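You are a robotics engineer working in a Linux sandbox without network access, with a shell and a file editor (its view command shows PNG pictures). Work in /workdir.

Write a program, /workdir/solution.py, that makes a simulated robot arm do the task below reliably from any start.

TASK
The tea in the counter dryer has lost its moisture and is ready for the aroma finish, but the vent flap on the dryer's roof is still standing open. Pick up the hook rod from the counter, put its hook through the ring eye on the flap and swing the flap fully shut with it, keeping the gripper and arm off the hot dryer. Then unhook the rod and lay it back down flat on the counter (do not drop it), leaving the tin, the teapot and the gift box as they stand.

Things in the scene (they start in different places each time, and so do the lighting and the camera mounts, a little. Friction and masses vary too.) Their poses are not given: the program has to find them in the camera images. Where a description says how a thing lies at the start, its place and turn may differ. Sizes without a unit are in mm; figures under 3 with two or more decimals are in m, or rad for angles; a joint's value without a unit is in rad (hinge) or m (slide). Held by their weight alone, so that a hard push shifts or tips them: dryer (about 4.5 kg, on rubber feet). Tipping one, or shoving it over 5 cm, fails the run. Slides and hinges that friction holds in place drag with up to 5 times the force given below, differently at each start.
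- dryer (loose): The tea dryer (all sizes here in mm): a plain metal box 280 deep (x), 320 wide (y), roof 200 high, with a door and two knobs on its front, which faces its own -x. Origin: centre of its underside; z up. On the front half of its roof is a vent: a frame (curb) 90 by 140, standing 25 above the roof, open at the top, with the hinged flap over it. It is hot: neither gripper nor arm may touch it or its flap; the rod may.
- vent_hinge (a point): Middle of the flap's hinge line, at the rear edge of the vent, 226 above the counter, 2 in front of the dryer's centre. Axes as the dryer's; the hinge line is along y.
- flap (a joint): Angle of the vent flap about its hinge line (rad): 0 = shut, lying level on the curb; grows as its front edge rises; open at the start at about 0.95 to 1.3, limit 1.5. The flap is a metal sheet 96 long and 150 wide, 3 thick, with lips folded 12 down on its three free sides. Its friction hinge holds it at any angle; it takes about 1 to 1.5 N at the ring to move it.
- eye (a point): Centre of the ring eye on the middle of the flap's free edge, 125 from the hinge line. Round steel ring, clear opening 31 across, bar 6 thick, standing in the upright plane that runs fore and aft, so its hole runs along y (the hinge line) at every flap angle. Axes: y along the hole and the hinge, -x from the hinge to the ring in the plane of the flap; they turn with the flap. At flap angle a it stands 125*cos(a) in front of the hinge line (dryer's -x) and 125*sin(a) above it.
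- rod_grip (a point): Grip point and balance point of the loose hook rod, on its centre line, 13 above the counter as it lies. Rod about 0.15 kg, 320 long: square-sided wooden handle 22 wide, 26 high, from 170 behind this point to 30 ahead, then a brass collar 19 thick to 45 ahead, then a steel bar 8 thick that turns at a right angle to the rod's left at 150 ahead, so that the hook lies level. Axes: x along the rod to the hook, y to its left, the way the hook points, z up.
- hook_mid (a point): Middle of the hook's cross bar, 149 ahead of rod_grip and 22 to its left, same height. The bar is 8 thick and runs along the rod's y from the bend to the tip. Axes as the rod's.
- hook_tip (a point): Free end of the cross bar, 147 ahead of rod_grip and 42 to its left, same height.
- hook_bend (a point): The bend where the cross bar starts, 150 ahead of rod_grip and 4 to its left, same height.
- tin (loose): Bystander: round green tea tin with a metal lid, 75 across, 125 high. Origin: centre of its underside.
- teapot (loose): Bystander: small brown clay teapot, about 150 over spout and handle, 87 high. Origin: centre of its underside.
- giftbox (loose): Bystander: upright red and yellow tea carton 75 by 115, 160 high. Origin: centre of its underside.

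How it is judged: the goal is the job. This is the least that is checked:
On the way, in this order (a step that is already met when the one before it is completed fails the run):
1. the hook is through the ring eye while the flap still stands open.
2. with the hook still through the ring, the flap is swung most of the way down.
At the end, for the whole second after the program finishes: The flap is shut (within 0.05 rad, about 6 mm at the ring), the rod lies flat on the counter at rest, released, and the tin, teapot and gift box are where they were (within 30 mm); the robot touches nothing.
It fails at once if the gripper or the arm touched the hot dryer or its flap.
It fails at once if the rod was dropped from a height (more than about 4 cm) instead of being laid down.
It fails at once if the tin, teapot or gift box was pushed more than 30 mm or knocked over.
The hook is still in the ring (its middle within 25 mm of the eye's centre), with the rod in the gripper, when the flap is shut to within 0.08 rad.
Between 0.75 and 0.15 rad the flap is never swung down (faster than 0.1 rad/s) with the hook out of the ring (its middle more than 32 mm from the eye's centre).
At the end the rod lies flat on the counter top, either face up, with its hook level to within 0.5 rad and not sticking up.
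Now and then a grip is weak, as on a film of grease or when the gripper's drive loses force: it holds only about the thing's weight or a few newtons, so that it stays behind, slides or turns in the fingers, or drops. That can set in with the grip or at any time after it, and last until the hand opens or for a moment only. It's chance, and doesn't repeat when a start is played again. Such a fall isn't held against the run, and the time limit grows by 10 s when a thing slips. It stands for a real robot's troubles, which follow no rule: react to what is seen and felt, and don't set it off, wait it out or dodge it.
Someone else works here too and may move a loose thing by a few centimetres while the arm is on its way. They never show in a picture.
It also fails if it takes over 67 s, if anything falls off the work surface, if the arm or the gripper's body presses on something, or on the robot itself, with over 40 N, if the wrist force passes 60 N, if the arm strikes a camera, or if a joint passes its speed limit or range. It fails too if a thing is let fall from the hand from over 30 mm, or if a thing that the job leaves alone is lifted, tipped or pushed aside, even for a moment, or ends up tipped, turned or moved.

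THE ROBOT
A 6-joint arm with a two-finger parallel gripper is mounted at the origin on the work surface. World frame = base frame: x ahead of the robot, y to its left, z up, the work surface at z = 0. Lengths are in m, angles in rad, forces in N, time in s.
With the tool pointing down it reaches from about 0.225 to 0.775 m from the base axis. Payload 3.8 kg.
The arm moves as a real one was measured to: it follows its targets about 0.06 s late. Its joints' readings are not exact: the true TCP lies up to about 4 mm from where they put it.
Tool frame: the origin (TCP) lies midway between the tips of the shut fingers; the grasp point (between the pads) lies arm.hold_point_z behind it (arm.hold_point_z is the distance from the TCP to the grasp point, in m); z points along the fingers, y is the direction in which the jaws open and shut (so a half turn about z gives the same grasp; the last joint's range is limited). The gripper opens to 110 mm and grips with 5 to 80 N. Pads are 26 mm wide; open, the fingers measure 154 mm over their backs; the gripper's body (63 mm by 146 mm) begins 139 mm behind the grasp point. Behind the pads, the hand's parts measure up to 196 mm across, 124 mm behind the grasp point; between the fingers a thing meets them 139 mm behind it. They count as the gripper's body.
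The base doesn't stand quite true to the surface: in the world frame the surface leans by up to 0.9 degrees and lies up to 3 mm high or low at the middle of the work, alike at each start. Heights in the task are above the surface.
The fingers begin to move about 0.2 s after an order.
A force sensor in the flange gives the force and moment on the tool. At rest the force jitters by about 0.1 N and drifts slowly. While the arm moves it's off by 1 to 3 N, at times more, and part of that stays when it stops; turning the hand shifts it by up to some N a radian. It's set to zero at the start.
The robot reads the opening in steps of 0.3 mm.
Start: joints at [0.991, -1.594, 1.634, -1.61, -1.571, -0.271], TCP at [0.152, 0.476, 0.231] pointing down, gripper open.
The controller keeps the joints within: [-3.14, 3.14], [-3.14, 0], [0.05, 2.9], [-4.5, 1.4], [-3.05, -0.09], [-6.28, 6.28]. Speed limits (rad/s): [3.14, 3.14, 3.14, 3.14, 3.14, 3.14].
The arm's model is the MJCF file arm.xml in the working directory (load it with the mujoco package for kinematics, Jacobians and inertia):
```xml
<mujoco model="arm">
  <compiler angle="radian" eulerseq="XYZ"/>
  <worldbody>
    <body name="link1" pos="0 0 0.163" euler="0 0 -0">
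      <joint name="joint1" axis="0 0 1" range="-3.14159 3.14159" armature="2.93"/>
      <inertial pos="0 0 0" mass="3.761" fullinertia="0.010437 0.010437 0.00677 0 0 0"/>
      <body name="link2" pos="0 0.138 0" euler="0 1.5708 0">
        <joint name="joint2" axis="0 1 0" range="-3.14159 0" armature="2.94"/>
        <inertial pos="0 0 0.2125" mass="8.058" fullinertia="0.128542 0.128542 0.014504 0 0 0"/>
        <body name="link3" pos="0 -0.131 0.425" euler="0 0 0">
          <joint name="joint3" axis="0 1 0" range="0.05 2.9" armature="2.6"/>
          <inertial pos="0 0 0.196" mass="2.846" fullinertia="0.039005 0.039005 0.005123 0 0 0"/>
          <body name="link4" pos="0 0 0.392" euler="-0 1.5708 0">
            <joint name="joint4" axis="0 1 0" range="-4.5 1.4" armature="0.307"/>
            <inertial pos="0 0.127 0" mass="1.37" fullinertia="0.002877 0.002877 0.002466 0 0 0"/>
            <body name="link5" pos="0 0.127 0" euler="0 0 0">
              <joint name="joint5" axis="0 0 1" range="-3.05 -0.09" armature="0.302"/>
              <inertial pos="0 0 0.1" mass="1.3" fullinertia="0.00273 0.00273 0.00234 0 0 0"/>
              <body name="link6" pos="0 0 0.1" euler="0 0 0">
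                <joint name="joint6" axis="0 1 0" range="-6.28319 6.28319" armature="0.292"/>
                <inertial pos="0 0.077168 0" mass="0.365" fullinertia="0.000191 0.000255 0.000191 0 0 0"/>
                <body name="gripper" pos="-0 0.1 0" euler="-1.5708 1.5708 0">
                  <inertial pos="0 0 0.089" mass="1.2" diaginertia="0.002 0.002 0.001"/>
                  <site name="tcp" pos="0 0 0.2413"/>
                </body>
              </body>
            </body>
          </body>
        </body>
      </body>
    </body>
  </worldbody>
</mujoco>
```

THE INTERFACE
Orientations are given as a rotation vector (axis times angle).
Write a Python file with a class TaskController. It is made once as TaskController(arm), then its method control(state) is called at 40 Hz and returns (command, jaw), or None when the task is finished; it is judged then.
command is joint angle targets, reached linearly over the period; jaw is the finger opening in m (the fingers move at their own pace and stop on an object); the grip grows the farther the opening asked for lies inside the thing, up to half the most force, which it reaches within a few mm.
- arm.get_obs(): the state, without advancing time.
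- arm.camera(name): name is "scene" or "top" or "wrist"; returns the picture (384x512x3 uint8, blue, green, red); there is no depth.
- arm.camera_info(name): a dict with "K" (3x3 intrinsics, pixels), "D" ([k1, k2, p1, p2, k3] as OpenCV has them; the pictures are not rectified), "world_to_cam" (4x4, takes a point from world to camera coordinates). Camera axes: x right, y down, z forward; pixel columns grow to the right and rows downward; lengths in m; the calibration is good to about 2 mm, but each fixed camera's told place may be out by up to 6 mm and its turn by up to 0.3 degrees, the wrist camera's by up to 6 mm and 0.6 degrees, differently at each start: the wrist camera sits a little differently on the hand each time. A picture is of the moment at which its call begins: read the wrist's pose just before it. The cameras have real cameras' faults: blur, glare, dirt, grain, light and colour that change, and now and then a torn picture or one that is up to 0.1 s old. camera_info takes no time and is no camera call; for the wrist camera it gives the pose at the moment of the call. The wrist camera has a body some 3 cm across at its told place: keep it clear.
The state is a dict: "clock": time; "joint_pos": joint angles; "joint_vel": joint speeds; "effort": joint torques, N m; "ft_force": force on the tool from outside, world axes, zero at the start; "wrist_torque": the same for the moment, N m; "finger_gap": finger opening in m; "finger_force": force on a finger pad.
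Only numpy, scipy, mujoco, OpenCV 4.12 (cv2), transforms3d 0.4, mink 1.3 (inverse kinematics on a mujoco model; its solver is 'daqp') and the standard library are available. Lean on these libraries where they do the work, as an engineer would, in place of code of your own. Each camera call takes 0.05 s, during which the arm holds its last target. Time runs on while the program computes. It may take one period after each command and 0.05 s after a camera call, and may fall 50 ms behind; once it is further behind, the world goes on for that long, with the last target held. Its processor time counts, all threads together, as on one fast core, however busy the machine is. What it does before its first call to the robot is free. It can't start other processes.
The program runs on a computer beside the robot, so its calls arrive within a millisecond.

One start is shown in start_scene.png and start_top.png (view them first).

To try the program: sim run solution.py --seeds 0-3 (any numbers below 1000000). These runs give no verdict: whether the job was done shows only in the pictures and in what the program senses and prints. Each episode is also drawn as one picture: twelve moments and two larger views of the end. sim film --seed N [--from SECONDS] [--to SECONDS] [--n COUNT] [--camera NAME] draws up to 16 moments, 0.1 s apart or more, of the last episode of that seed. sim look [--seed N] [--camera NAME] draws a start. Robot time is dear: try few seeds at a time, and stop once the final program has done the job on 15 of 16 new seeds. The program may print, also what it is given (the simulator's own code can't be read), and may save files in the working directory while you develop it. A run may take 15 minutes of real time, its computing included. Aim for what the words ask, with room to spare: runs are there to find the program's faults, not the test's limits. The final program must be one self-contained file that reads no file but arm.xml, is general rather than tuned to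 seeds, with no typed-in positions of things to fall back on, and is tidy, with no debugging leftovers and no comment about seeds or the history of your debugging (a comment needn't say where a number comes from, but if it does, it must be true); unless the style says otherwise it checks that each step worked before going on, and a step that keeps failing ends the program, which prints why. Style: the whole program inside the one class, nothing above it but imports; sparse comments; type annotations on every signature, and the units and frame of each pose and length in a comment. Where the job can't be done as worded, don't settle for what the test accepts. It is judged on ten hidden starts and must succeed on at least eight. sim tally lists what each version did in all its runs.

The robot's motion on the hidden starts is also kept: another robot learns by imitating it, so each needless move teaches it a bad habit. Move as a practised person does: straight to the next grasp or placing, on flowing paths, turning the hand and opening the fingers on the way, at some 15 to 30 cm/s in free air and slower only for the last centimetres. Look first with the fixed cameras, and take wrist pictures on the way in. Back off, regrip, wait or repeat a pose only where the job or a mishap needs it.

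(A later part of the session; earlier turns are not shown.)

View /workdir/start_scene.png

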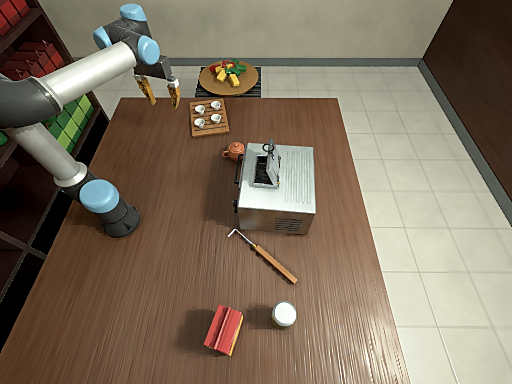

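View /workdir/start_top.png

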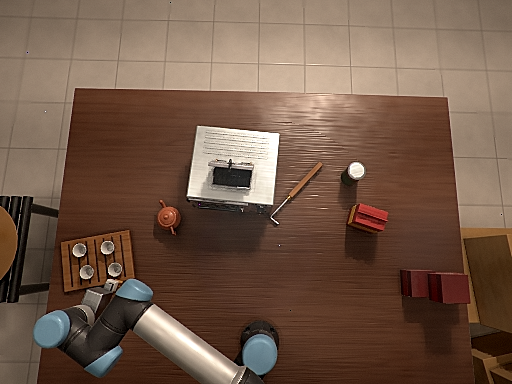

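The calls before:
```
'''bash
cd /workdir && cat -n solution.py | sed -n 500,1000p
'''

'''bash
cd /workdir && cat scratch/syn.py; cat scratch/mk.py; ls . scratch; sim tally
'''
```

```text
   500	        slides = away * np.arange(0.01, 0.12, 0.015)  # m
   501	        ways = list(product([0.0], (lean, 0.7 * lean), slides, (0.0, 0.2, -0.2, 0.4, -0.4, 0.6, -0.6)))
   502	        rooms = self._slide_rooms(self._grasp_pose(*way_in), np.array([self._grasp_pose(*way) for way in ways]))
   503	        merits = np.minimum(rooms, [self.MARGIN, 0.005, 0.03]).sum(1) - np.abs(ways) @ [0.0, -0.02, 0.04, 0.008]
   504	        return way_in, ways[merits.argmax()]
   505	
   506	    def _slide_rooms(self, entry: np.ndarray, seats: np.ndarray) -> np.ndarray:
   507	        """Least room (m) on the way to each seat: for the hand, rod to dryer, rod to bystanders."""
   508	        stages = entry + np.linspace(1.0, 0.2, 5)[:, None, None] * (seats - entry)
   509	        hand = self._clearance(stages[[0, 3]].reshape(-1, 6)).reshape(2, -1).min(0)
   510	        rods = self._matrix(stages * [1, 1, 0, 1, 0, 0] + self.ROD_HEIGHT * self.UP)
   511	        balls = self._rod_balls() - [self.GRIP_AHEAD, 0.0, 0.0, 0.0]
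   512	        gaps = self._gaps(rods.reshape(-1, 4, 4), balls).reshape(2, len(stages), -1).min(1)
   513	        return np.c_[hand, gaps.T]
   514	
   515	    def _plan_spot(self) -> np.ndarray:
   516	        """Hand pose for laying the rod down: near, between the robot and the dryer, and roomy."""
   517	        bearing = np.arctan2(self.pose[1], self.pose[0])
   518	        turns = (-1.4, -1.0, -0.6, 0.0, 0.6, 1.0, 1.4)
   519	        spots = np.array([
   520	            [*self._turned(bearing, [reach, aside]), 0.005, self.pose[3] + turn, 0.0, -self.gripped[5]]
   521	            for reach, aside, turn in product((0.36, 0.4, 0.44), (-0.1, 0.0, 0.1), turns)  # m from the base
   522	        ])
   523	        effort = np.linalg.norm((spots - self.pose)[:, :2], axis=1) + 0.1 * np.abs(spots[:, 3] - self.pose[3])
   524	        cramp = np.maximum(0.07 - self._clearance(spots, holding=True), 0.0)
   525	        cramp += np.maximum(0.015 - self._wrist_room(spots), 0.0)
   526	        return spots[np.argmin(effort + 10.0 * cramp)]
   527	
   528	    def _route(self, goal: np.ndarray, leave: np.ndarray, arrive: np.ndarray, holding: bool = False) -> np.ndarray:
   529	        """A curve of hand poses to goal, setting off along leave and coming in from goal + arrive."""
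   530	        start = self.trail[-1]
   531	        middle = (start + leave + goal + arrive) / 2
   532	        middle[:2] *= max(1.0, 0.34 / np.linalg.norm(middle[:2]))
   533	        room = self._clearance([start, goal], holding)
   534	        best, least = None, np.inf
   535	        for outward, back, rise in product((0.0, 0.05, 0.12), (0.0, 0.08, 0.18), (0.0, 0.08)):
   536	            knots = [start, start + leave + self._along_dryer(-outward, 0.0, 0.0),
   537	                     middle + self._along_dryer(-back, 0.0, rise), goal + arrive, goal]
   538	            path = BPoly(np.array(knots)[:, None], [0.0, 1.0])(np.linspace(0.0, 1.0, 49)[1:])
   539	            cost = np.linalg.norm(np.diff(path[:, :3], axis=0), axis=1).sum() + 0.1 * (outward + back + rise)
   540	            if cost < least:
   541	                ends = np.linalg.norm(path[1::3, None, :3] - [start[:3], goal[:3]], axis=-1)
   542	                wanted = np.minimum((room + 0.1 * ends).min(1), 0.035)
   543	                cramp = np.maximum(wanted - self._clearance(path[1::3], holding), 0.0)
   544	                cost += 500.0 * cramp @ cramp
   545	                if cost < least:
   546	                    best, least = path, cost
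   547	        return best
   548	
   549	    def _clearance(self, poses: Sequence[np.ndarray], holding: bool = False) -> np.ndarray:
   550	        """Least distance (m) from the hand, and the rod if holding, to any thing, for each pose."""
   551	        balls = self.hand_balls
   552	        if holding:
   553	            rod = self._rod_balls()
   554	            rod[:, :3] = self._apply(self._matrix(self.x[self.GRIP]), rod[:, :3])
   555	            balls = np.vstack([balls, rod])
   556	        return self._gaps(self._matrix(np.array(poses)), balls).min(0)
   557	
   558	    def _rod_balls(self) -> np.ndarray:
   559	        return self.rod_balls * [1, self.side, 1, 1]
   560	
   561	    def _gaps(self, frames: np.ndarray, balls: np.ndarray) -> np.ndarray:
   562	        """Least distances (m) from balls to the dryer and to other things, for each world frame carrying them."""
   563	        points = (balls[:, :3] @ frames[:, :3, :3].transpose(0, 2, 1) + frames[:, None, :3, 3]).reshape(-1, 3)
   564	        gaps = np.full((2, len(points)), np.inf)
   565	        for body, boxes in self.boxes.items():
   566	            local = self._apply(np.linalg.inv(self._frame(body, self.x)), points).T.copy()
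   567	            for low, high in boxes:
   568	                over = np.maximum(np.array(low)[:, None] - local, local - np.array(high)[:, None])
   569	                outside = np.sqrt((np.maximum(over, 0.0) ** 2).sum(0))
   570	                gaps[0] = np.minimum(gaps[0], outside + np.minimum(over.max(0), 0.0))
   571	        for centre, radius, height in [*self.bystanders, (np.zeros(2), 0.1, 0.25)]:
   572	            across = np.hypot(points[:, 0] - centre[0], points[:, 1] - centre[1]) - radius
   573	            gaps[1] = np.minimum(gaps[1], np.maximum(across, points[:, 2] - height))
   574	        return (gaps.reshape(2, len(frames), -1) - balls[:, 3]).min(2)
   575	
   576	    def _rod_pitch(self, angle: float) -> float:
   577	        return float(np.interp(angle, [0.0, 1.1], [-0.2, 0.1]))
   578	
   579	    def _hook_pose(self, angle: float, aside: float, outward: float = 0.0) -> np.ndarray:
   580	        """Hand pose that holds the hook aside (m) of the ring's place at a flap angle."""
   581	        reach = self.EYE_ARM + outward
   582	        hook = self.HINGE + [-reach * np.cos(angle), -aside * self.side, reach * np.sin(angle)]
   583	        rod = self._frame("dryer", self.x) @ self._matrix(np.r_[hook, 0.0, 0.0, self._rod_pitch(angle)])
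   584	        rod[:3, 3] -= rod[:3, :3] @ [0.149, 0.022 * self.side, 0.0]
   585	        return self._vector(rod @ np.linalg.inv(self._matrix(self.x[self.GRIP])))
   586	
   587	    def _viewpoint(self) -> np.ndarray:
   588	        """Hand pose short of the ring, from which the wrist camera sees the roof and the hook."""
   589	        return self._hook_pose(self._flap(), self.STANDOFF + 0.015) + self._along_dryer(-0.045, 0.0, 0.025)
   590	
   591	    def _along_dryer(self, dx: float, dy: float, dz: float) -> np.ndarray:
   592	        """Pose change for a shift (m) along the dryer's axes."""
   593	        return np.r_[self._turned(self.x[self.DRYER[2]], [dx, dy]), dz, 0.0, 0.0, 0.0]
   594	
   595	    def _backed(self, pose: np.ndarray, distance: float) -> np.ndarray:
   596	        """The pose raised by distance (m), in the plane between the fingers."""
   597	        return pose + distance * np.r_[self._matrix(np.r_[pose[:5], 0.0])[:3, 2], 0.0, 0.0, 0.0]
   598	
   599	    def _rod_origin(self, seat: np.ndarray) -> np.ndarray:
   600	        """Where (xy in m, world) the rod's balance point lies when gripped in a hand pose."""
   601	        return seat[:2] - self._turned(seat[3], [self.GRIP_AHEAD, 0.0])
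   602	
   603	    # ------------------------------------------------------------------ estimate
   604	
   605	    def _assume(self, index: np.ndarray, mean: Any, sigma: Any) -> None:
   606	        self.x[index] = mean
   607	        self.cov[index, :] = self.cov[:, index] = 0.0
   608	        self._loosen(index, sigma)
   609	
   610	    def _loosen(self, index: np.ndarray, sigma: Any) -> None:
   611	        self.cov[index, index] += np.square(sigma)
   612	
   613	    def _place(self, index: np.ndarray, place: np.ndarray) -> None:
   614	        """Starts a thing's estimate afresh at x, y (m, world) and yaw."""
   615	        self._assume(index, [*place, 0.0], [0.006, 0.006, 0.03, 0.001])
   616	
   617	    def _flap(self) -> float:
   618	        return float(self.x[self.FLAP[0]])
   619	
   620	    def _on_counter(self, x: np.ndarray, place: Sequence[float]) -> np.ndarray:
   621	        """World frame of a thing at (x, y, yaw, height above the counter)."""
   622	        height, slope_x, slope_y = x[self.COUNTER]
   623	        z = height + slope_x * (place[0] - 0.55) + slope_y * place[1]
   624	        lean = self._matrix(np.array([place[0], place[1], z, 0.0, slope_y, -slope_x]))
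   625	        return lean @ self._matrix(np.array([0.0, 0.0, place[3], place[2], 0.0, 0.0]))
   626	
   627	    def _frame(self, body: str, x: np.ndarray) -> np.ndarray:
   628	        """World frame (m) of the lying rod, the dryer or the flap."""
   629	        if body == "rod":
   630	            return self._on_counter(x, x[self.ROD] + [0.0, 0.0, 0.0, self.ROD_HEIGHT])
   631	        dryer = self._on_counter(x, x[self.DRYER])
   632	        return dryer if body == "dryer" else dryer @ self._matrix(np.r_[self.HINGE, 0.0, 0.0, x[self.FLAP]])
   633	
   634	    def _to_camera(self, view: SimpleNamespace, body: str, x: np.ndarray) -> np.ndarray:
   635	        """Transform to the camera's frame from a body's, or from the world's."""
   636	        error = self._matrix(x[self.CAMERA[view.name]])
   637	        if body == "held":
   638	            return error @ self.hand_to_camera @ self._matrix(x[self.GRIP])
   639	        world = error @ (view.world_to_cam + x[self.AGE[0]] * view.drift)
   640	        return world if body == "world" else world @ self._frame(body, x)
   641	
   642	    def _fit(self, view: SimpleNamespace, bodies: Sequence[str]) -> set[str]:
   643	        """Refines the estimate from the bodies' edges in a picture. Returns the parts it matched."""
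   644	        self._assume(self.AGE, 0.01, 0.035)
   645	        own = {"dryer": [self.COUNTER, self.DRYER, self.AGE], "flap": [self.COUNTER, self.DRYER, self.FLAP, self.AGE],
   646	               "rod": [self.COUNTER, self.ROD, self.AGE], "held": [self.GRIP]}
   647	        parts = [(body, part) for body in bodies for part in self.parts[body]]
   648	        jacobians = []
   649	        for body in bodies:
   650	            anchors = self._mirrored(body, np.array([part.points.mean(0) for part in self.parts[body]]))
   651	            base = self._project(view, self._to_camera(view, body, self.x), anchors)
   652	            jacobian = np.zeros((len(anchors), 2, len(self.x)))
   653	            for i in np.concatenate([self.CAMERA[view.name], *own[body]]):
   654	                nudged = self.x.copy()
   655	                nudged[i] += 1e-5
   656	                jacobian[:, :, i] = (self._project(view, self._to_camera(view, body, nudged), anchors) - base) / 1e-5
   657	            jacobians.extend(jacobian)
   658	        prior = np.linalg.inv(self.cov)
   659	        x, cov, matched = self.x, self.cov, set()
   660	        for widen in (1.0, 4.0):
   661	            frames = {body: self._to_camera(view, body, x) for body in bodies}
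   662	            found = []
   663	            for (body, part), jacobian in zip(parts, jacobians):
   664	                match = self._match(view, body, part, frames[body], widen * jacobian @ cov @ jacobian.T)
   665	                if match:
   666	                    found.append((part.name, jacobian, match[1] + jacobian @ (x - self.x), match[2]))
   667	            if not found:
   668	                return set()
   669	            names, slopes, shifts, weights = (np.array(column) for column in zip(*found))
   670	            trust = np.ones(len(found))
   671	            for _ in range(6):
   672	                weighted = (trust[:, None, None] * weights @ slopes).reshape(-1, len(x))
   673	                cov = np.linalg.inv(prior + weighted.T @ slopes.reshape(-1, len(x)))
   674	                change = cov @ weighted.T @ shifts.ravel()
   675	                errors = shifts - slopes @ change
   676	                trust = 1.0 / (1.0 + np.einsum("ni,nij,nj->n", errors, weights, errors) / 4.0)
   677	            x, matched = self.x + change, set(names[trust > 0.3].tolist())
   678	        self.x, self.cov = x, (cov + cov.T) / 2
   679	        self.x[self.AGE] = 0.0
   680	        return matched
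   681	
   682	    def _track(self, body: str, views: Sequence[SimpleNamespace]) -> Steps:
   683	        """Refits the dryer or the lying rod, following it if it was moved. Returns whether it was seen."""
   684	        index = self.DRYER if body == "dryer" else self.ROD
   685	        score, place = self._search(body if body == "dryer" else self.side, views, self.x[index[:3]])
   686	        yield from self._step(self.trail[-1])
   687	        moved = np.linalg.norm(place[:2] - self.x[index[:2]]) > 0.014 or abs(place[2] - self.x[index[2]]) > 0.08
   688	        if moved and score > 0.3:
   689	            self._place(index, place)
   690	        else:
   691	            self._loosen(index, [0.003, 0.003, 0.015, 0.0])
   692	        seen = set().union(*(self._fit(view, [body, "flap"] if body == "dryer" else [body]) for view in views))
   693	        return "roof" in seen if body == "dryer" else len(seen & {"hook", "shaft", "collar", "handle"}) >= 3
   694	
   695	    def _check_grip(self, view: SimpleNamespace | None = None) -> bool:
   696	        """Refits the held rod, from a second picture if need be. Returns whether it sits as gripped."""
   697	        x, cov = self.x, self.cov
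   698	        for scale, fresh in ((1.0, view is None), (8.0, False), (8.0, True)):
   699	            view = self._look("wrist") if fresh else view
   700	            self.x, self.cov = x.copy(), cov.copy()
   701	            self._loosen(self.GRIP, [0.002 * scale, 0.0, 0.0004 * scale, 0.005, 0.01, 0.02 * scale])
   702	            if {"hook", "collar"} <= self._fit(view, ["held"]):
   703	                slip = self.x[self.GRIP] - self.gripped
   704	                return np.linalg.norm(slip[:3]) < 0.015 and abs(slip[5]) < 0.17
   705	        self.x, self.cov = x, cov
   706	        return False
   707	
   708	    def _rod_slid(self, view: SimpleNamespace) -> bool:
   709	        """Goes by the brass collar, which shows even where the steel is lost against the dryer."""
   710	        collar = next(part for part in self.parts["held"] if part.name == "collar")
   711	        for again in (False, True):
   712	            view = self._look("wrist") if again else view
   713	            match = self._match(view, "held", collar, self._to_camera(view, "held", self.x), np.diag([6.0, 80.0]))
   714	            if match and abs(match[1][1]) < 16.0:
   715	                return False
   716	        return True
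   717	
   718	    def _find_flap(self, views: Sequence[SimpleNamespace], low: float, high: float) -> bool:
   719	        """Finds the flap's angle between two bounds. Returns whether the ring was seen."""
   720	        angles = np.arange(low, max(high, low + 0.01), 0.04)
   721	        scores = np.zeros(len(angles))
   722	        trial = self.x.copy()
< truncated lines 224-275 >
...        for channel, colour in (("grey", (0.4, 0.4, 0.2)), ("yellow", (-1.0, 1.0, 0.0))):
   775	            smooth = cv2.GaussianBlur(image @ np.float32(colour), (0, 0), 1.0 if name == "wrist" else 0.7)
   776	            gradient = cv2.Sobel(smooth, -1, 1, 0), cv2.Sobel(smooth, -1, 0, 1)
   777	            size = cv2.magnitude(*gradient)
   778	            scale = cv2.blur(size, (9, 9)) + 1.5 * float(np.median(size[::4, ::4])) + 4.0
   779	            view.fields[channel] = cv2.merge([g / scale for g in gradient])
   780	        return view
   781	
   782	    def _project(self, view: SimpleNamespace, frame: np.ndarray, points: np.ndarray) -> np.ndarray:
   783	        """Pixels of points (m) that frame takes to the camera's frame."""
   784	        local = self._apply(frame, points)
   785	        u, v = (local[..., i] / np.maximum(local[..., 2], 0.01) for i in (0, 1))
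   786	        k1, k2, _, _, k3 = view.D.tolist()
   787	        r2 = np.minimum(u * u + v * v, 1.5)
   788	        gain = 1.0 + r2 * (k1 + r2 * (k2 + r2 * k3))
   789	        (fx, _, cx), (_, fy, cy), _ = view.K.tolist()
   790	        return np.stack([fx * u * gain + cx, fy * v * gain + cy], -1)
   791	
   792	    def _match(self, view: SimpleNamespace, body: str, part: SimpleNamespace, frame: np.ndarray,
   793	               spread: np.ndarray) -> tuple[float, np.ndarray, np.ndarray] | None:
   794	        """Slides a part's outline over the picture: score, shift (pixels) and the shift's weight."""
   795	        points = self._mirrored(body, part.points)
   796	        pixels = self._project(view, frame, points)
   797	        zoom = view.K[0, 0] / max(self._apply(frame, points)[:, 2].mean(), 0.05)
   798	        if part.radius:
   799	            radius = max(part.radius * zoom, 1.1)
   800	            normals = np.tile(self.compass, (len(pixels), 1))
   801	            rim = np.repeat(pixels, len(self.compass), 0) - radius * normals
   802	            line = pixels @ [1, 1j]
   803	            outer = np.abs((rim @ [1, 1j])[:, None] - line).min(1) > 0.985 * radius
   804	            if part.open_start:
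   805	                outer[: len(self.compass)] = False
   806	            if part.open_end:
   807	                outer[-len(self.compass) :] = False
   808	            pixels, normals = rim[outer], -normals[outer]
   809	        else:
   810	            normals = np.gradient(pixels, axis=0)[:, ::-1] * [1.0, -1.0]
   811	            normals /= np.linalg.norm(normals, axis=1, keepdims=True) + 1e-9
   812	            bright = self._project(view, frame, points + 0.001 * self._mirrored(body, part.bright)) - pixels
   813	            normals *= np.sign((normals * bright).sum(1, keepdims=True))
   814	        visible = ((pixels > 2) & (pixels < np.array(view.hidden.shape[::-1]) - 3)).all(1)
   815	        if body != "held":
   816	            visible[visible] = view.hidden[tuple(pixels[visible, ::-1].astype(int).T)] == 0
   817	        if visible.sum() < max(0.6 * len(pixels), 3):
   818	            return None
   819	        pixels, normals = pixels[visible].astype(np.float32), normals[visible].astype(np.float32)
   820	        spread = spread + 1.5 * np.eye(2)
   821	        wide, tall = np.minimum(2.5 * np.sqrt(np.diag(spread)), (20, 70)).astype(int)
   822	        shifts = np.mgrid[-wide : wide + 1, -tall : tall + 1].reshape(2, -1).T.astype(np.float32)
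   823	        gradient = cv2.remap(view.fields[part.channel], pixels[:, None] + shifts, None, cv2.INTER_LINEAR)
   824	        response = (gradient @ normals[:, :, None])[..., 0]
   825	        if not part.signed:
   826	            tangents = normals[:, ::-1] * np.float32([1, -1])
   827	            response = np.abs(response) - np.abs(gradient @ tangents[:, :, None])[..., 0]
   828	        scores = response.mean(0)
   829	        likely = scores * np.exp(-0.06 * ((shifts @ np.linalg.inv(spread)) * shifts).sum(1))
   830	        best = likely.argmax()
   831	        if scores[best] < part.least:
   832	            return None
   833	        peak = np.maximum(scores - 0.6 * scores[best], 0.0) * (np.abs(shifts - shifts[best]).max(1) < 2.5)
   834	        variance = 0.4**2 + (part.sigma * zoom) ** 2
   835	        return likely[best], peak @ shifts / peak.sum(), normals.T @ normals / len(normals) / variance
   836	
   837	    def _plan_view(self, view: SimpleNamespace, level: float, colour: Sequence[float]) -> np.ndarray:
   838	        """Edge directions, as complex numbers, of a picture laid on the plane at height level (m)."""
   839	        points = np.dstack([self.cells[::4, ::4] + 1.5 * self.CELL, np.full(np.array(self.GRID) // 4, level)])
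   840	        pixels = self._project(view, self._to_camera(view, "world", self.x), points).astype(np.float32)
   841	        pixels = cv2.resize(pixels, self.GRID[::-1])
   842	        plain = view.image @ np.float32(colour)
   843	        if view.name == "wrist":
   844	            plain = cv2.GaussianBlur(plain, (0, 0), 1.5)
   845	        flat = cv2.remap(plain, pixels, None, cv2.INTER_LINEAR, borderMode=cv2.BORDER_REPLICATE)
   846	        flat = cv2.GaussianBlur(flat, (0, 0), 1.0)
   847	        shown = cv2.erode(cv2.remap(1.0 - view.hidden, pixels, None, cv2.INTER_NEAREST), None)
   848	        gradient = cv2.Sobel(flat, -1, 0, 1) + 1j * cv2.Sobel(flat, -1, 1, 0)
   849	        size = np.abs(gradient)
   850	        floor = 3.0 * float(np.median(size[shown > 0][::5])) if shown.any() else 0.0
   851	        return gradient * shown / (size + floor + 1e-3)
   852	
   853	    def _search(self, key: str | int, views: Sequence[SimpleNamespace],
   854	                near: np.ndarray | None = None) -> tuple[float, np.ndarray]:
   855	        """Best match of the dryer or a rod (+1, -1) on the counter: score and (x, y, yaw), world."""
   856	        level, colour = (0.2, (0.5, 0.5, 0.0)) if key == "dryer" else (0.018, (0.0, 0.5, 0.5))
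   857	        edges = sum(self._plan_view(view, level, colour) for view in views) / min(len(views), 2)
   858	        spectrum = fft.fft2(edges.astype(np.complex64))
   859	        allowed = True if near is None else np.abs(self.cells - near[:2]).max(-1) < 0.08
   860	        best = 0.0, np.zeros(3) if near is None else near
   861	        for yaw, template in zip(*self.templates[key]):
   862	            if near is not None:
   863	                yaw = near[2] + (yaw - near[2] + np.pi) % (2 * np.pi) - np.pi
   864	                if abs(yaw - near[2]) > 0.4:
   865	                    continue
   866	            scores = (fft.ifft2(spectrum * template).real * allowed).ravel()
   867	            if scores.max() > best[0]:
   868	                best = float(scores.max()), np.r_[self.cells.reshape(-1, 2)[scores.argmax()], yaw]
   869	        return best
   870	
   871	    # ------------------------------------------------------------------ shapes
   872	
   873	    def _build_parts(self) -> None:
   874	        """Edges and round bars that are matched in the pictures, in m in each body's own frame."""
   875	        turn = np.exp(2j * np.pi * np.arange(16) / 16)
   876	        self.compass = np.c_[turn.real, turn.imag]
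   877	
   878	        def part(name: str, points: np.ndarray, bright: Sequence[float] = (0, 0, 0), **options: Any) -> SimpleNamespace:
   879	            usual = dict(radius=0.0, signed=True, channel="grey", sigma=0.0015, least=0.5,
   880	                         open_start=False, open_end=False)
   881	            return SimpleNamespace(name=name, points=points, bright=np.array(bright), **(usual | options))
   882	
   883	        def edge(name: str, a: Sequence[float], b: Sequence[float], bright: Sequence[float], pieces: int,
   884	                 **options: Any) -> list[SimpleNamespace]:
   885	            stretches = np.split(np.linspace(a, b, 12 * pieces), pieces)
   886	            return [part(name, points, bright, **options) for points in stretches]
   887	
   888	        dryer = edge("vent", (-0.089, -0.06, 0.225), (-0.089, 0.06, 0.225), (-1, 0, 0), 2)
   889	        for s in (1, -1):
   890	            dryer += edge("roof", (s * 0.1395, -0.15, 0.197), (s * 0.1395, 0.15, 0.197), (-s, 0, 0), 3, sigma=0.002)
   891	            dryer += edge("roof", (-0.13, s * 0.159, 0.199), (0.13, s * 0.159, 0.199), (0, -s, 0), 3)
   892	        around = np.linspace(0.0, 2 * np.pi, 36, endpoint=False)
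   893	        ring = np.c_[0.0185 * np.cos(around) - self.EYE_ARM, 0.0 * around, 0.0185 * np.sin(around)]
   894	        flap = [part("ring", ring, radius=0.003, sigma=0.0004, least=0.3)]
   895	        bar = dict(radius=0.004, signed=False, sigma=0.0005, least=0.25, open_start=True)
   896	        hook = np.vstack([np.linspace((0.125, 0, 0), (0.146, 0, 0), 7),
   897	                          np.linspace((0.15, 0.004, 0), (0.147, 0.042, 0), 12)])
   898	        rim = np.linspace(-1.2, 1.2, 10)
   899	        collar = np.vstack([np.linspace((0.034, -0.0095, 0), (0.043, -0.0095, 0), 4),
   900	                            np.c_[0.0 * rim + 0.045, 0.0095 * np.sin(rim), 0.0095 * np.cos(rim)],
   901	                            np.linspace((0.043, 0.0095, 0), (0.034, 0.0095, 0), 4)])
   902	        held = [part("hook", hook, **bar),
   903	                part("shaft", np.linspace((0.055, 0, 0), (0.12, 0, 0), 12), open_end=True, **bar),
   904	                part("collar", collar, (0.037, 0, 0) - collar * (1, 1, 0), channel="yellow", sigma=0.0007, least=0.52)]
   905	        rod = held + edge("end", (-0.17, -0.008, 0.013), (-0.17, 0.008, 0.013), (1, 0, 0), 1, sigma=0.004)
   906	        for s in (1, -1):
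   907	            rod += edge("handle", (-0.16, s * 0.011, 0.01), (0.025, s * 0.011, 0.01), (0, -s, 0), 3, sigma=0.003)
   908	        self.parts = {"dryer": dryer, "flap": flap, "rod": rod, "held": held}
   909	
   910	    def _build_templates(self) -> None:
   911	        """Spectra of the things' plan outlines (x + iy in m, own frame) at every yaw searched."""
   912	
   913	        def outline(corners: Sequence[complex], weight: float = 1.0) -> np.ndarray:
   914	            sides = []
   915	            for a, b in zip(corners, np.roll(corners, -1)):
   916	                count = max(round(abs(b - a) / 0.002), 1)
   917	                inward = weight * 1j * (b - a) / abs(b - a)
   918	                sides.append(np.c_[a + (b - a) * (np.arange(count) + 0.5) / count, np.full(count, inward)])
   919	            return np.vstack(sides)
   920	
   921	        def box(x0: float, x1: float, y0: float, y1: float, weight: float = 1.0) -> np.ndarray:
   922	            return outline([x0 + 1j * y0, x1 + 1j * y0, x1 + 1j * y1, x0 + 1j * y1], weight)
   923	
   924	        def spectra(edges: np.ndarray, yaws: np.ndarray) -> tuple[np.ndarray, list[np.ndarray]]:
   925	            bank = []
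   926	            for yaw in yaws:
   927	                places, normals = (edges * np.exp(1j * yaw)).T
   928	                kernel = np.zeros(self.GRID, np.complex64)
   929	                cells = tuple(np.round(c / self.CELL).astype(int) for c in (places.real, places.imag))
   930	                np.add.at(kernel, cells, normals)
   931	                bank.append(np.conj(fft.fft2(kernel)) / float(np.abs(normals).sum()))
   932	            return yaws, bank
   933	
   934	        self.templates = {"dryer": spectra(box(-0.14, 0.14, -0.16, 0.16), np.arange(-0.77, 0.78, 0.035))}
   935	        for s in (1, -1):
   936	            edges = np.vstack([box(-0.17, 0.03, -0.012, 0.012), box(0.03, 0.15, -0.006, 0.006, 0.7),
   937	                               box(0.143, 0.155, *sorted((0.0, 0.042 * s)), 0.7)])
   938	            self.templates[s] = spectra(edges, np.arange(-np.pi, np.pi, np.pi / 60))
   939	        self.templates["tin"] = spectra(outline(0.0375 * self.compass @ [1, 1j]), np.zeros(1))
   940	        self.templates["teapot"] = spectra(outline(0.046 * self.compass @ [1, 1j]), np.zeros(1))
   941	        self.templates["gift box"] = spectra(box(-0.0375, 0.0375, -0.0575, 0.0575), np.arange(0.0, np.pi, np.pi / 14))
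   942	
   943	    def _build_solids(self) -> None:
   944	        """Shapes for keeping clear, in m in each body's own frame."""
   945	        # Boxes as (low corner, high corner): body, door, door handle, knobs, curb; flap, ring.
   946	        self.boxes = {
   947	            "dryer": [((-0.14, -0.16, -0.1), (0.14, 0.16, 0.2)), ((-0.152, -0.16, -0.1), (-0.14, 0.16, 0.195)),
   948	                      ((-0.18, -0.06, 0.14), (-0.14, 0.125, 0.19)), ((-0.17, -0.14, 0.03), (-0.14, -0.08, 0.18)),
   949	                      ((-0.092, -0.07, 0.2), (0.0, 0.07, 0.225))],
   950	            "flap": [((-0.096, -0.075, -0.012), (0.0, 0.075, 0.003)),
   951	                     ((-0.147, -0.003, -0.022), (-0.096, 0.003, 0.022))],
   952	        }
   953	        # Balls as (x, y, z, radius): fingers, gripper body, camera, wrist; rod.
   954	        half = self.JAW_OPEN / 2
   955	        backs = zip(np.linspace(0.0, 0.14, 8), (0.004, 0.013, 0.022, 0.029, 0.04, 0.04, 0.043, 0.043))
   956	        balls = [(x, s * (half + back - 0.005), z, 0.005) for (z, back), s, x in product(backs, (1, -1), (-0.01, 0.01))]
   957	        body = product((-0.026, 0.0, 0.026), np.linspace(-0.068, 0.068, 7), (0.163, 0.187, 0.211, 0.235))
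   958	        balls += [(x, y, z, 0.006) for x, y, z in body if x or abs(y) > 0.06]
   959	        balls += [(0.067, 0.0, 0.221, 0.022), (0.0, 0.0, 0.275, 0.045), (0.0, 0.0, 0.34, 0.075)]
   960	        self.hand_balls = np.array(balls)
   961	        self.rod_balls = np.vstack([np.linspace((-0.16, 0, 0, 0.015), (0.03, 0, 0, 0.015), 10),
   962	                                    np.linspace((0.055, 0, 0, 0.005), (0.15, 0, 0, 0.005), 5),
   963	                                    [(0.149, 0.022, 0, 0.005), (0.147, 0.042, 0, 0.005)]])
   964	
   965	    def _mirrored(self, body: str, points: np.ndarray) -> np.ndarray:
   966	        return points * [1, self.side, 1] if body in ("rod", "held") else points
   967	
   968	    @staticmethod
   969	    def _matrix(pose: np.ndarray) -> np.ndarray:
   970	        frame = np.zeros((*pose.shape[:-1], 4, 4))
   971	        turns = Rotation.from_euler("ZXY", pose[..., 3:].reshape(-1, 3))
   972	        frame[..., :3, :3] = turns.as_matrix().reshape(*pose.shape[:-1], 3, 3)
   973	        frame[..., :3, 3], frame[..., 3, 3] = pose[..., :3], 1.0
   974	        return frame
   975	
   976	    @staticmethod
   977	    def _vector(frame: np.ndarray) -> np.ndarray:
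   978	        return np.r_[frame[:3, 3], Rotation.from_matrix(frame[:3, :3]).as_euler("ZXY")]
   979	
   980	    @staticmethod
   981	    def _apply(frame: np.ndarray, points: np.ndarray) -> np.ndarray:
   982	        return points @ frame[:3, :3].T + frame[:3, 3]
   983	
   984	    @staticmethod
   985	    def _turned(angle: float, vector: Sequence[float]) -> np.ndarray:
   986	        return np.array([[np.cos(angle), -np.sin(angle)], [np.sin(angle), np.cos(angle)]]) @ vector
```

```text
import sys,time,numpy as np
sys.path[:0]=['.']
from solution import TaskController as TC
np.set_printoptions(precision=3,suppress=True,linewidth=200)
c=TC(None);g=np.random.default_rng(0);U=g.uniform;res=[];info=[]
def both(poses,hold):
    poses=np.array(poses);h=c._gaps(c._matrix(poses),c.hand_balls).min(1)
    if not hold:return [*h,9,9]
    return [*h,*c._gaps(c._matrix(poses)@c._matrix(c.x[c.GRIP]),c._rod_balls()).min(1)]
while len(res)<int(sys.argv[1]):
    c.x[:]=0;c.x[c.DRYER]=U(.68,.79),U(-.2,.2),U(-.3,.3),0;c.x[25]=U(.95,1.3);c.x[c.ROD]=U(.43,.59),U(-.2,.26),U(-2.35,2.35),0
    B=[(.04,.125),(.08,.087),(.07,.16)];g.shuffle(B)
    P=[np.array([U(.45,.6),U(.36,.48)]),np.array([U(.4,.55),U(-.48,-.3)]),np.array([U(.55,.72),U(-.48,-.3)])]
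    c.bystanders=[(p,*b) for p,b in zip(P,B)]
    r0=c._gaps(c._frame('rod',c.x)[None],c._rod_balls())[:,0];gd=c._gaps(c._frame('rod',c.x)[None],np.zeros((1,4)))[0,0]
    if r0[0]<.008 or r0[1]<.012 or gd<.04:continue
    c.pose=np.array([.152,.476,.231,1.26,0,0]);c._halt();t=time.process_time();w=c._plan_grasp();t=time.process_time()-t;e,s=[c._grasp_pose(*k) for k in w]
    ab=c._backed(e,.1);row=[both([*c._route(ab,0*c.UP,c._backed(e,.21)-ab),*np.linspace(ab,e,8)],False)]
    c.x[c.GRIP]=c._vector(np.linalg.inv(c._matrix(s))@c._on_counter(c.x,[*c._rod_origin(s),s[3],.013]));c.gripped=c.x[c.GRIP].copy()
    st=np.linspace(e,s,15);rods=c._matrix(st*[1,1,0,1,0,0]+.013*c.UP)
    row.append(both(st,False)[:2]+list(c._gaps(rods,c._rod_balls()-[.012,0,0,0]).min(1)))
    c.pose=s;c._halt();row.append(both(c._route(c._viewpoint(),.16*c.UP,c._along_dryer(-.07,0,0),True),True))
    c.x[25]=0;c.pose=c._hook_pose(-.03,.045);c._halt();sp=c._plan_spot();p=c._route(sp+.06*c.UP,c._along_dryer(-.05,0,.02),.08*c.UP,True)
    row.append(both([*p,*np.linspace(p[-1],sp,4)],True));res.append(row);info.append((np.round(w[0],2),np.round(w[1],3),r0,round(gd,3),round(t,3),c._wrist_room(sp).round(3)))
R=np.array(res);print('cols hand-dryer hand-by rod-dryer rod-by; slides',np.mean([len(i[1])>2 for i in info]),'tmax',max(i[4] for i in info),'wrist',min(i[5] for i in info))
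for k,n in enumerate(('approach','slide','lift','lay')):print(n,'min',R[:,k].min(0),'2%',np.percentile(R[:,k],2,axis=0))
bad=[i for i in range(len(R)) if R[i][:,[0,1,3]].min()<.01 or R[i][:,2].min()<0];print(len(bad),'tight of',len(R))
for i in bad[:20]:print(R[i].ravel().clip(-1,.1),*info[i])
import sys
s=open('solution.py').read().replace('class TaskController:','class Base:')
s+='''
import pickle,time,os
class TaskController(Base):
    def __init__(s,arm):
        s.log=[];s.fits=[];s.ev=[];s.tag='';s.views=[]
        super().__init__(arm)
    def control(s,st):
        t=time.process_time()
        try: r=super().control(st)
        except Exception:
            import traceback;traceback.print_exc();r=None
        g=s.steps;names=[]
        while g is not None and getattr(g,'gi_frame',None) is not None: names.append(g.gi_code.co_name);g=g.gi_yieldfrom
        s.log.append(dict(st,cmd=s.pose.copy(),jaw=s.jaw,tag='/'.join(names[1:]),cpu=time.process_time()-t))
        if r is None:
            name='data/r_%d.pkl'%int(s.key*1e4)
            pickle.dump(dict(log=s.log,fits=s.fits,ev=s.ev,h2c=s.hand_to_camera,views=s.views),open(name,'wb'));print(name,'flap0 %.2f end %.3f'%(s.a0,s._flap()),s.note)
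        return r
    note=''
    def _survey(s):
        r=super()._survey();s.key=s.x[21];s.a0=s._flap();return r
    def _look(s,name,count=1):
        v=super()._look(name,count);v.id=len(s.views)
        s.views.append({k:(x.astype(np.uint8) if k in('image','hidden') else x) for k,x in vars(v).items() if k!='fields'});return v
    def _fit(s,v,b):
        x0,c0=s.x.copy(),s.cov.copy();r=super()._fit(v,b)
        s.fits.append(dict(t=s.state['clock'],view=v.id,bodies=b,x0=x0,c0=c0,x=s.x.copy(),seen=r,side=s.side,tag=s.log[-1]['tag'] if s.log else ''));return r
    def _search(s,k,v,near=None):
        r=super()._search(k,v,near);s.ev.append((s.state['clock'],'search',k,r,near));return r
    def _insert(s):
        r=yield from super()._insert();s.ev.append((s.state['clock'],'insert',r));return r
    def _swing(s):
        r=yield from super()._swing();s.ev.append((s.state['clock'],'swing',r));return r
'''
if len(sys.argv)>1:s+=open(sys.argv[1]).read()
open('dbg.py','w').write(s)
.:
arm.xml
pics
scratch
solution.py
start_scene.png
start_top.png

scratch:
b21.py
cap.py
data
dbg.py
ends.py
exp1.py
exp2.py
exp3.py
fc.py
hookeval.py
inj.txt
mk.py
mont.py
off.py
old1.py
p1.py
paths.py
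show.py
stats.py
syn.py
t1.py
t2.py
t3.py
v1.py
v10.py
v2.py
version 1, cap.py: 20 runs, on seeds 0-19; peak wrist force 0 N, highest fall 0 mm, largest shift of a thing to be left alone 0 mm
version 2, exp1.py: 1 runs, on seeds 10; peak wrist force 6 N, highest fall 0 mm, largest shift of a thing to be left alone 0 mm
version 3, exp2.py: 1 runs, on seeds 14; peak wrist force 9 N, highest fall 0 mm, largest shift of a thing to be left alone 0 mm
version 4, exp3.py: 1 runs, on seeds 10; peak wrist force 6 N, highest fall 1 mm, largest shift of a thing to be left alone 0 mm
version 5, dbg.py: 1 runs, on seeds 10; peak wrist force 21 N, highest fall 0 mm, largest shift of a thing to be left alone 0 mm
version 6, dbg.py: 4 runs, on seeds 0-2,14; peak wrist force 14 N, highest fall 0 mm, largest shift of a thing to be left alone 0 mm
version 7, dbg.py: 7 runs, on seeds 3-9; peak wrist force 13 N, highest fall 0 mm, largest shift of a thing to be left alone 0 mm
version 8, dbg.py: 4 runs, on seeds 4-5,7-8; peak wrist force 13 N, highest fall 181 mm, largest shift of a thing to be left alone 0 mm
version 9, dbg.py: 8 runs, on seeds 11-13,20-24; peak wrist force 17 N, highest fall 0 mm, largest shift of a thing to be left alone 143 mm
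version 10, solution.py: 16 runs, on seeds 100-115; peak wrist force 15 N, highest fall 0 mm, largest shift of a thing to be left alone 0 mm
The program as it stands hasn't run.
```

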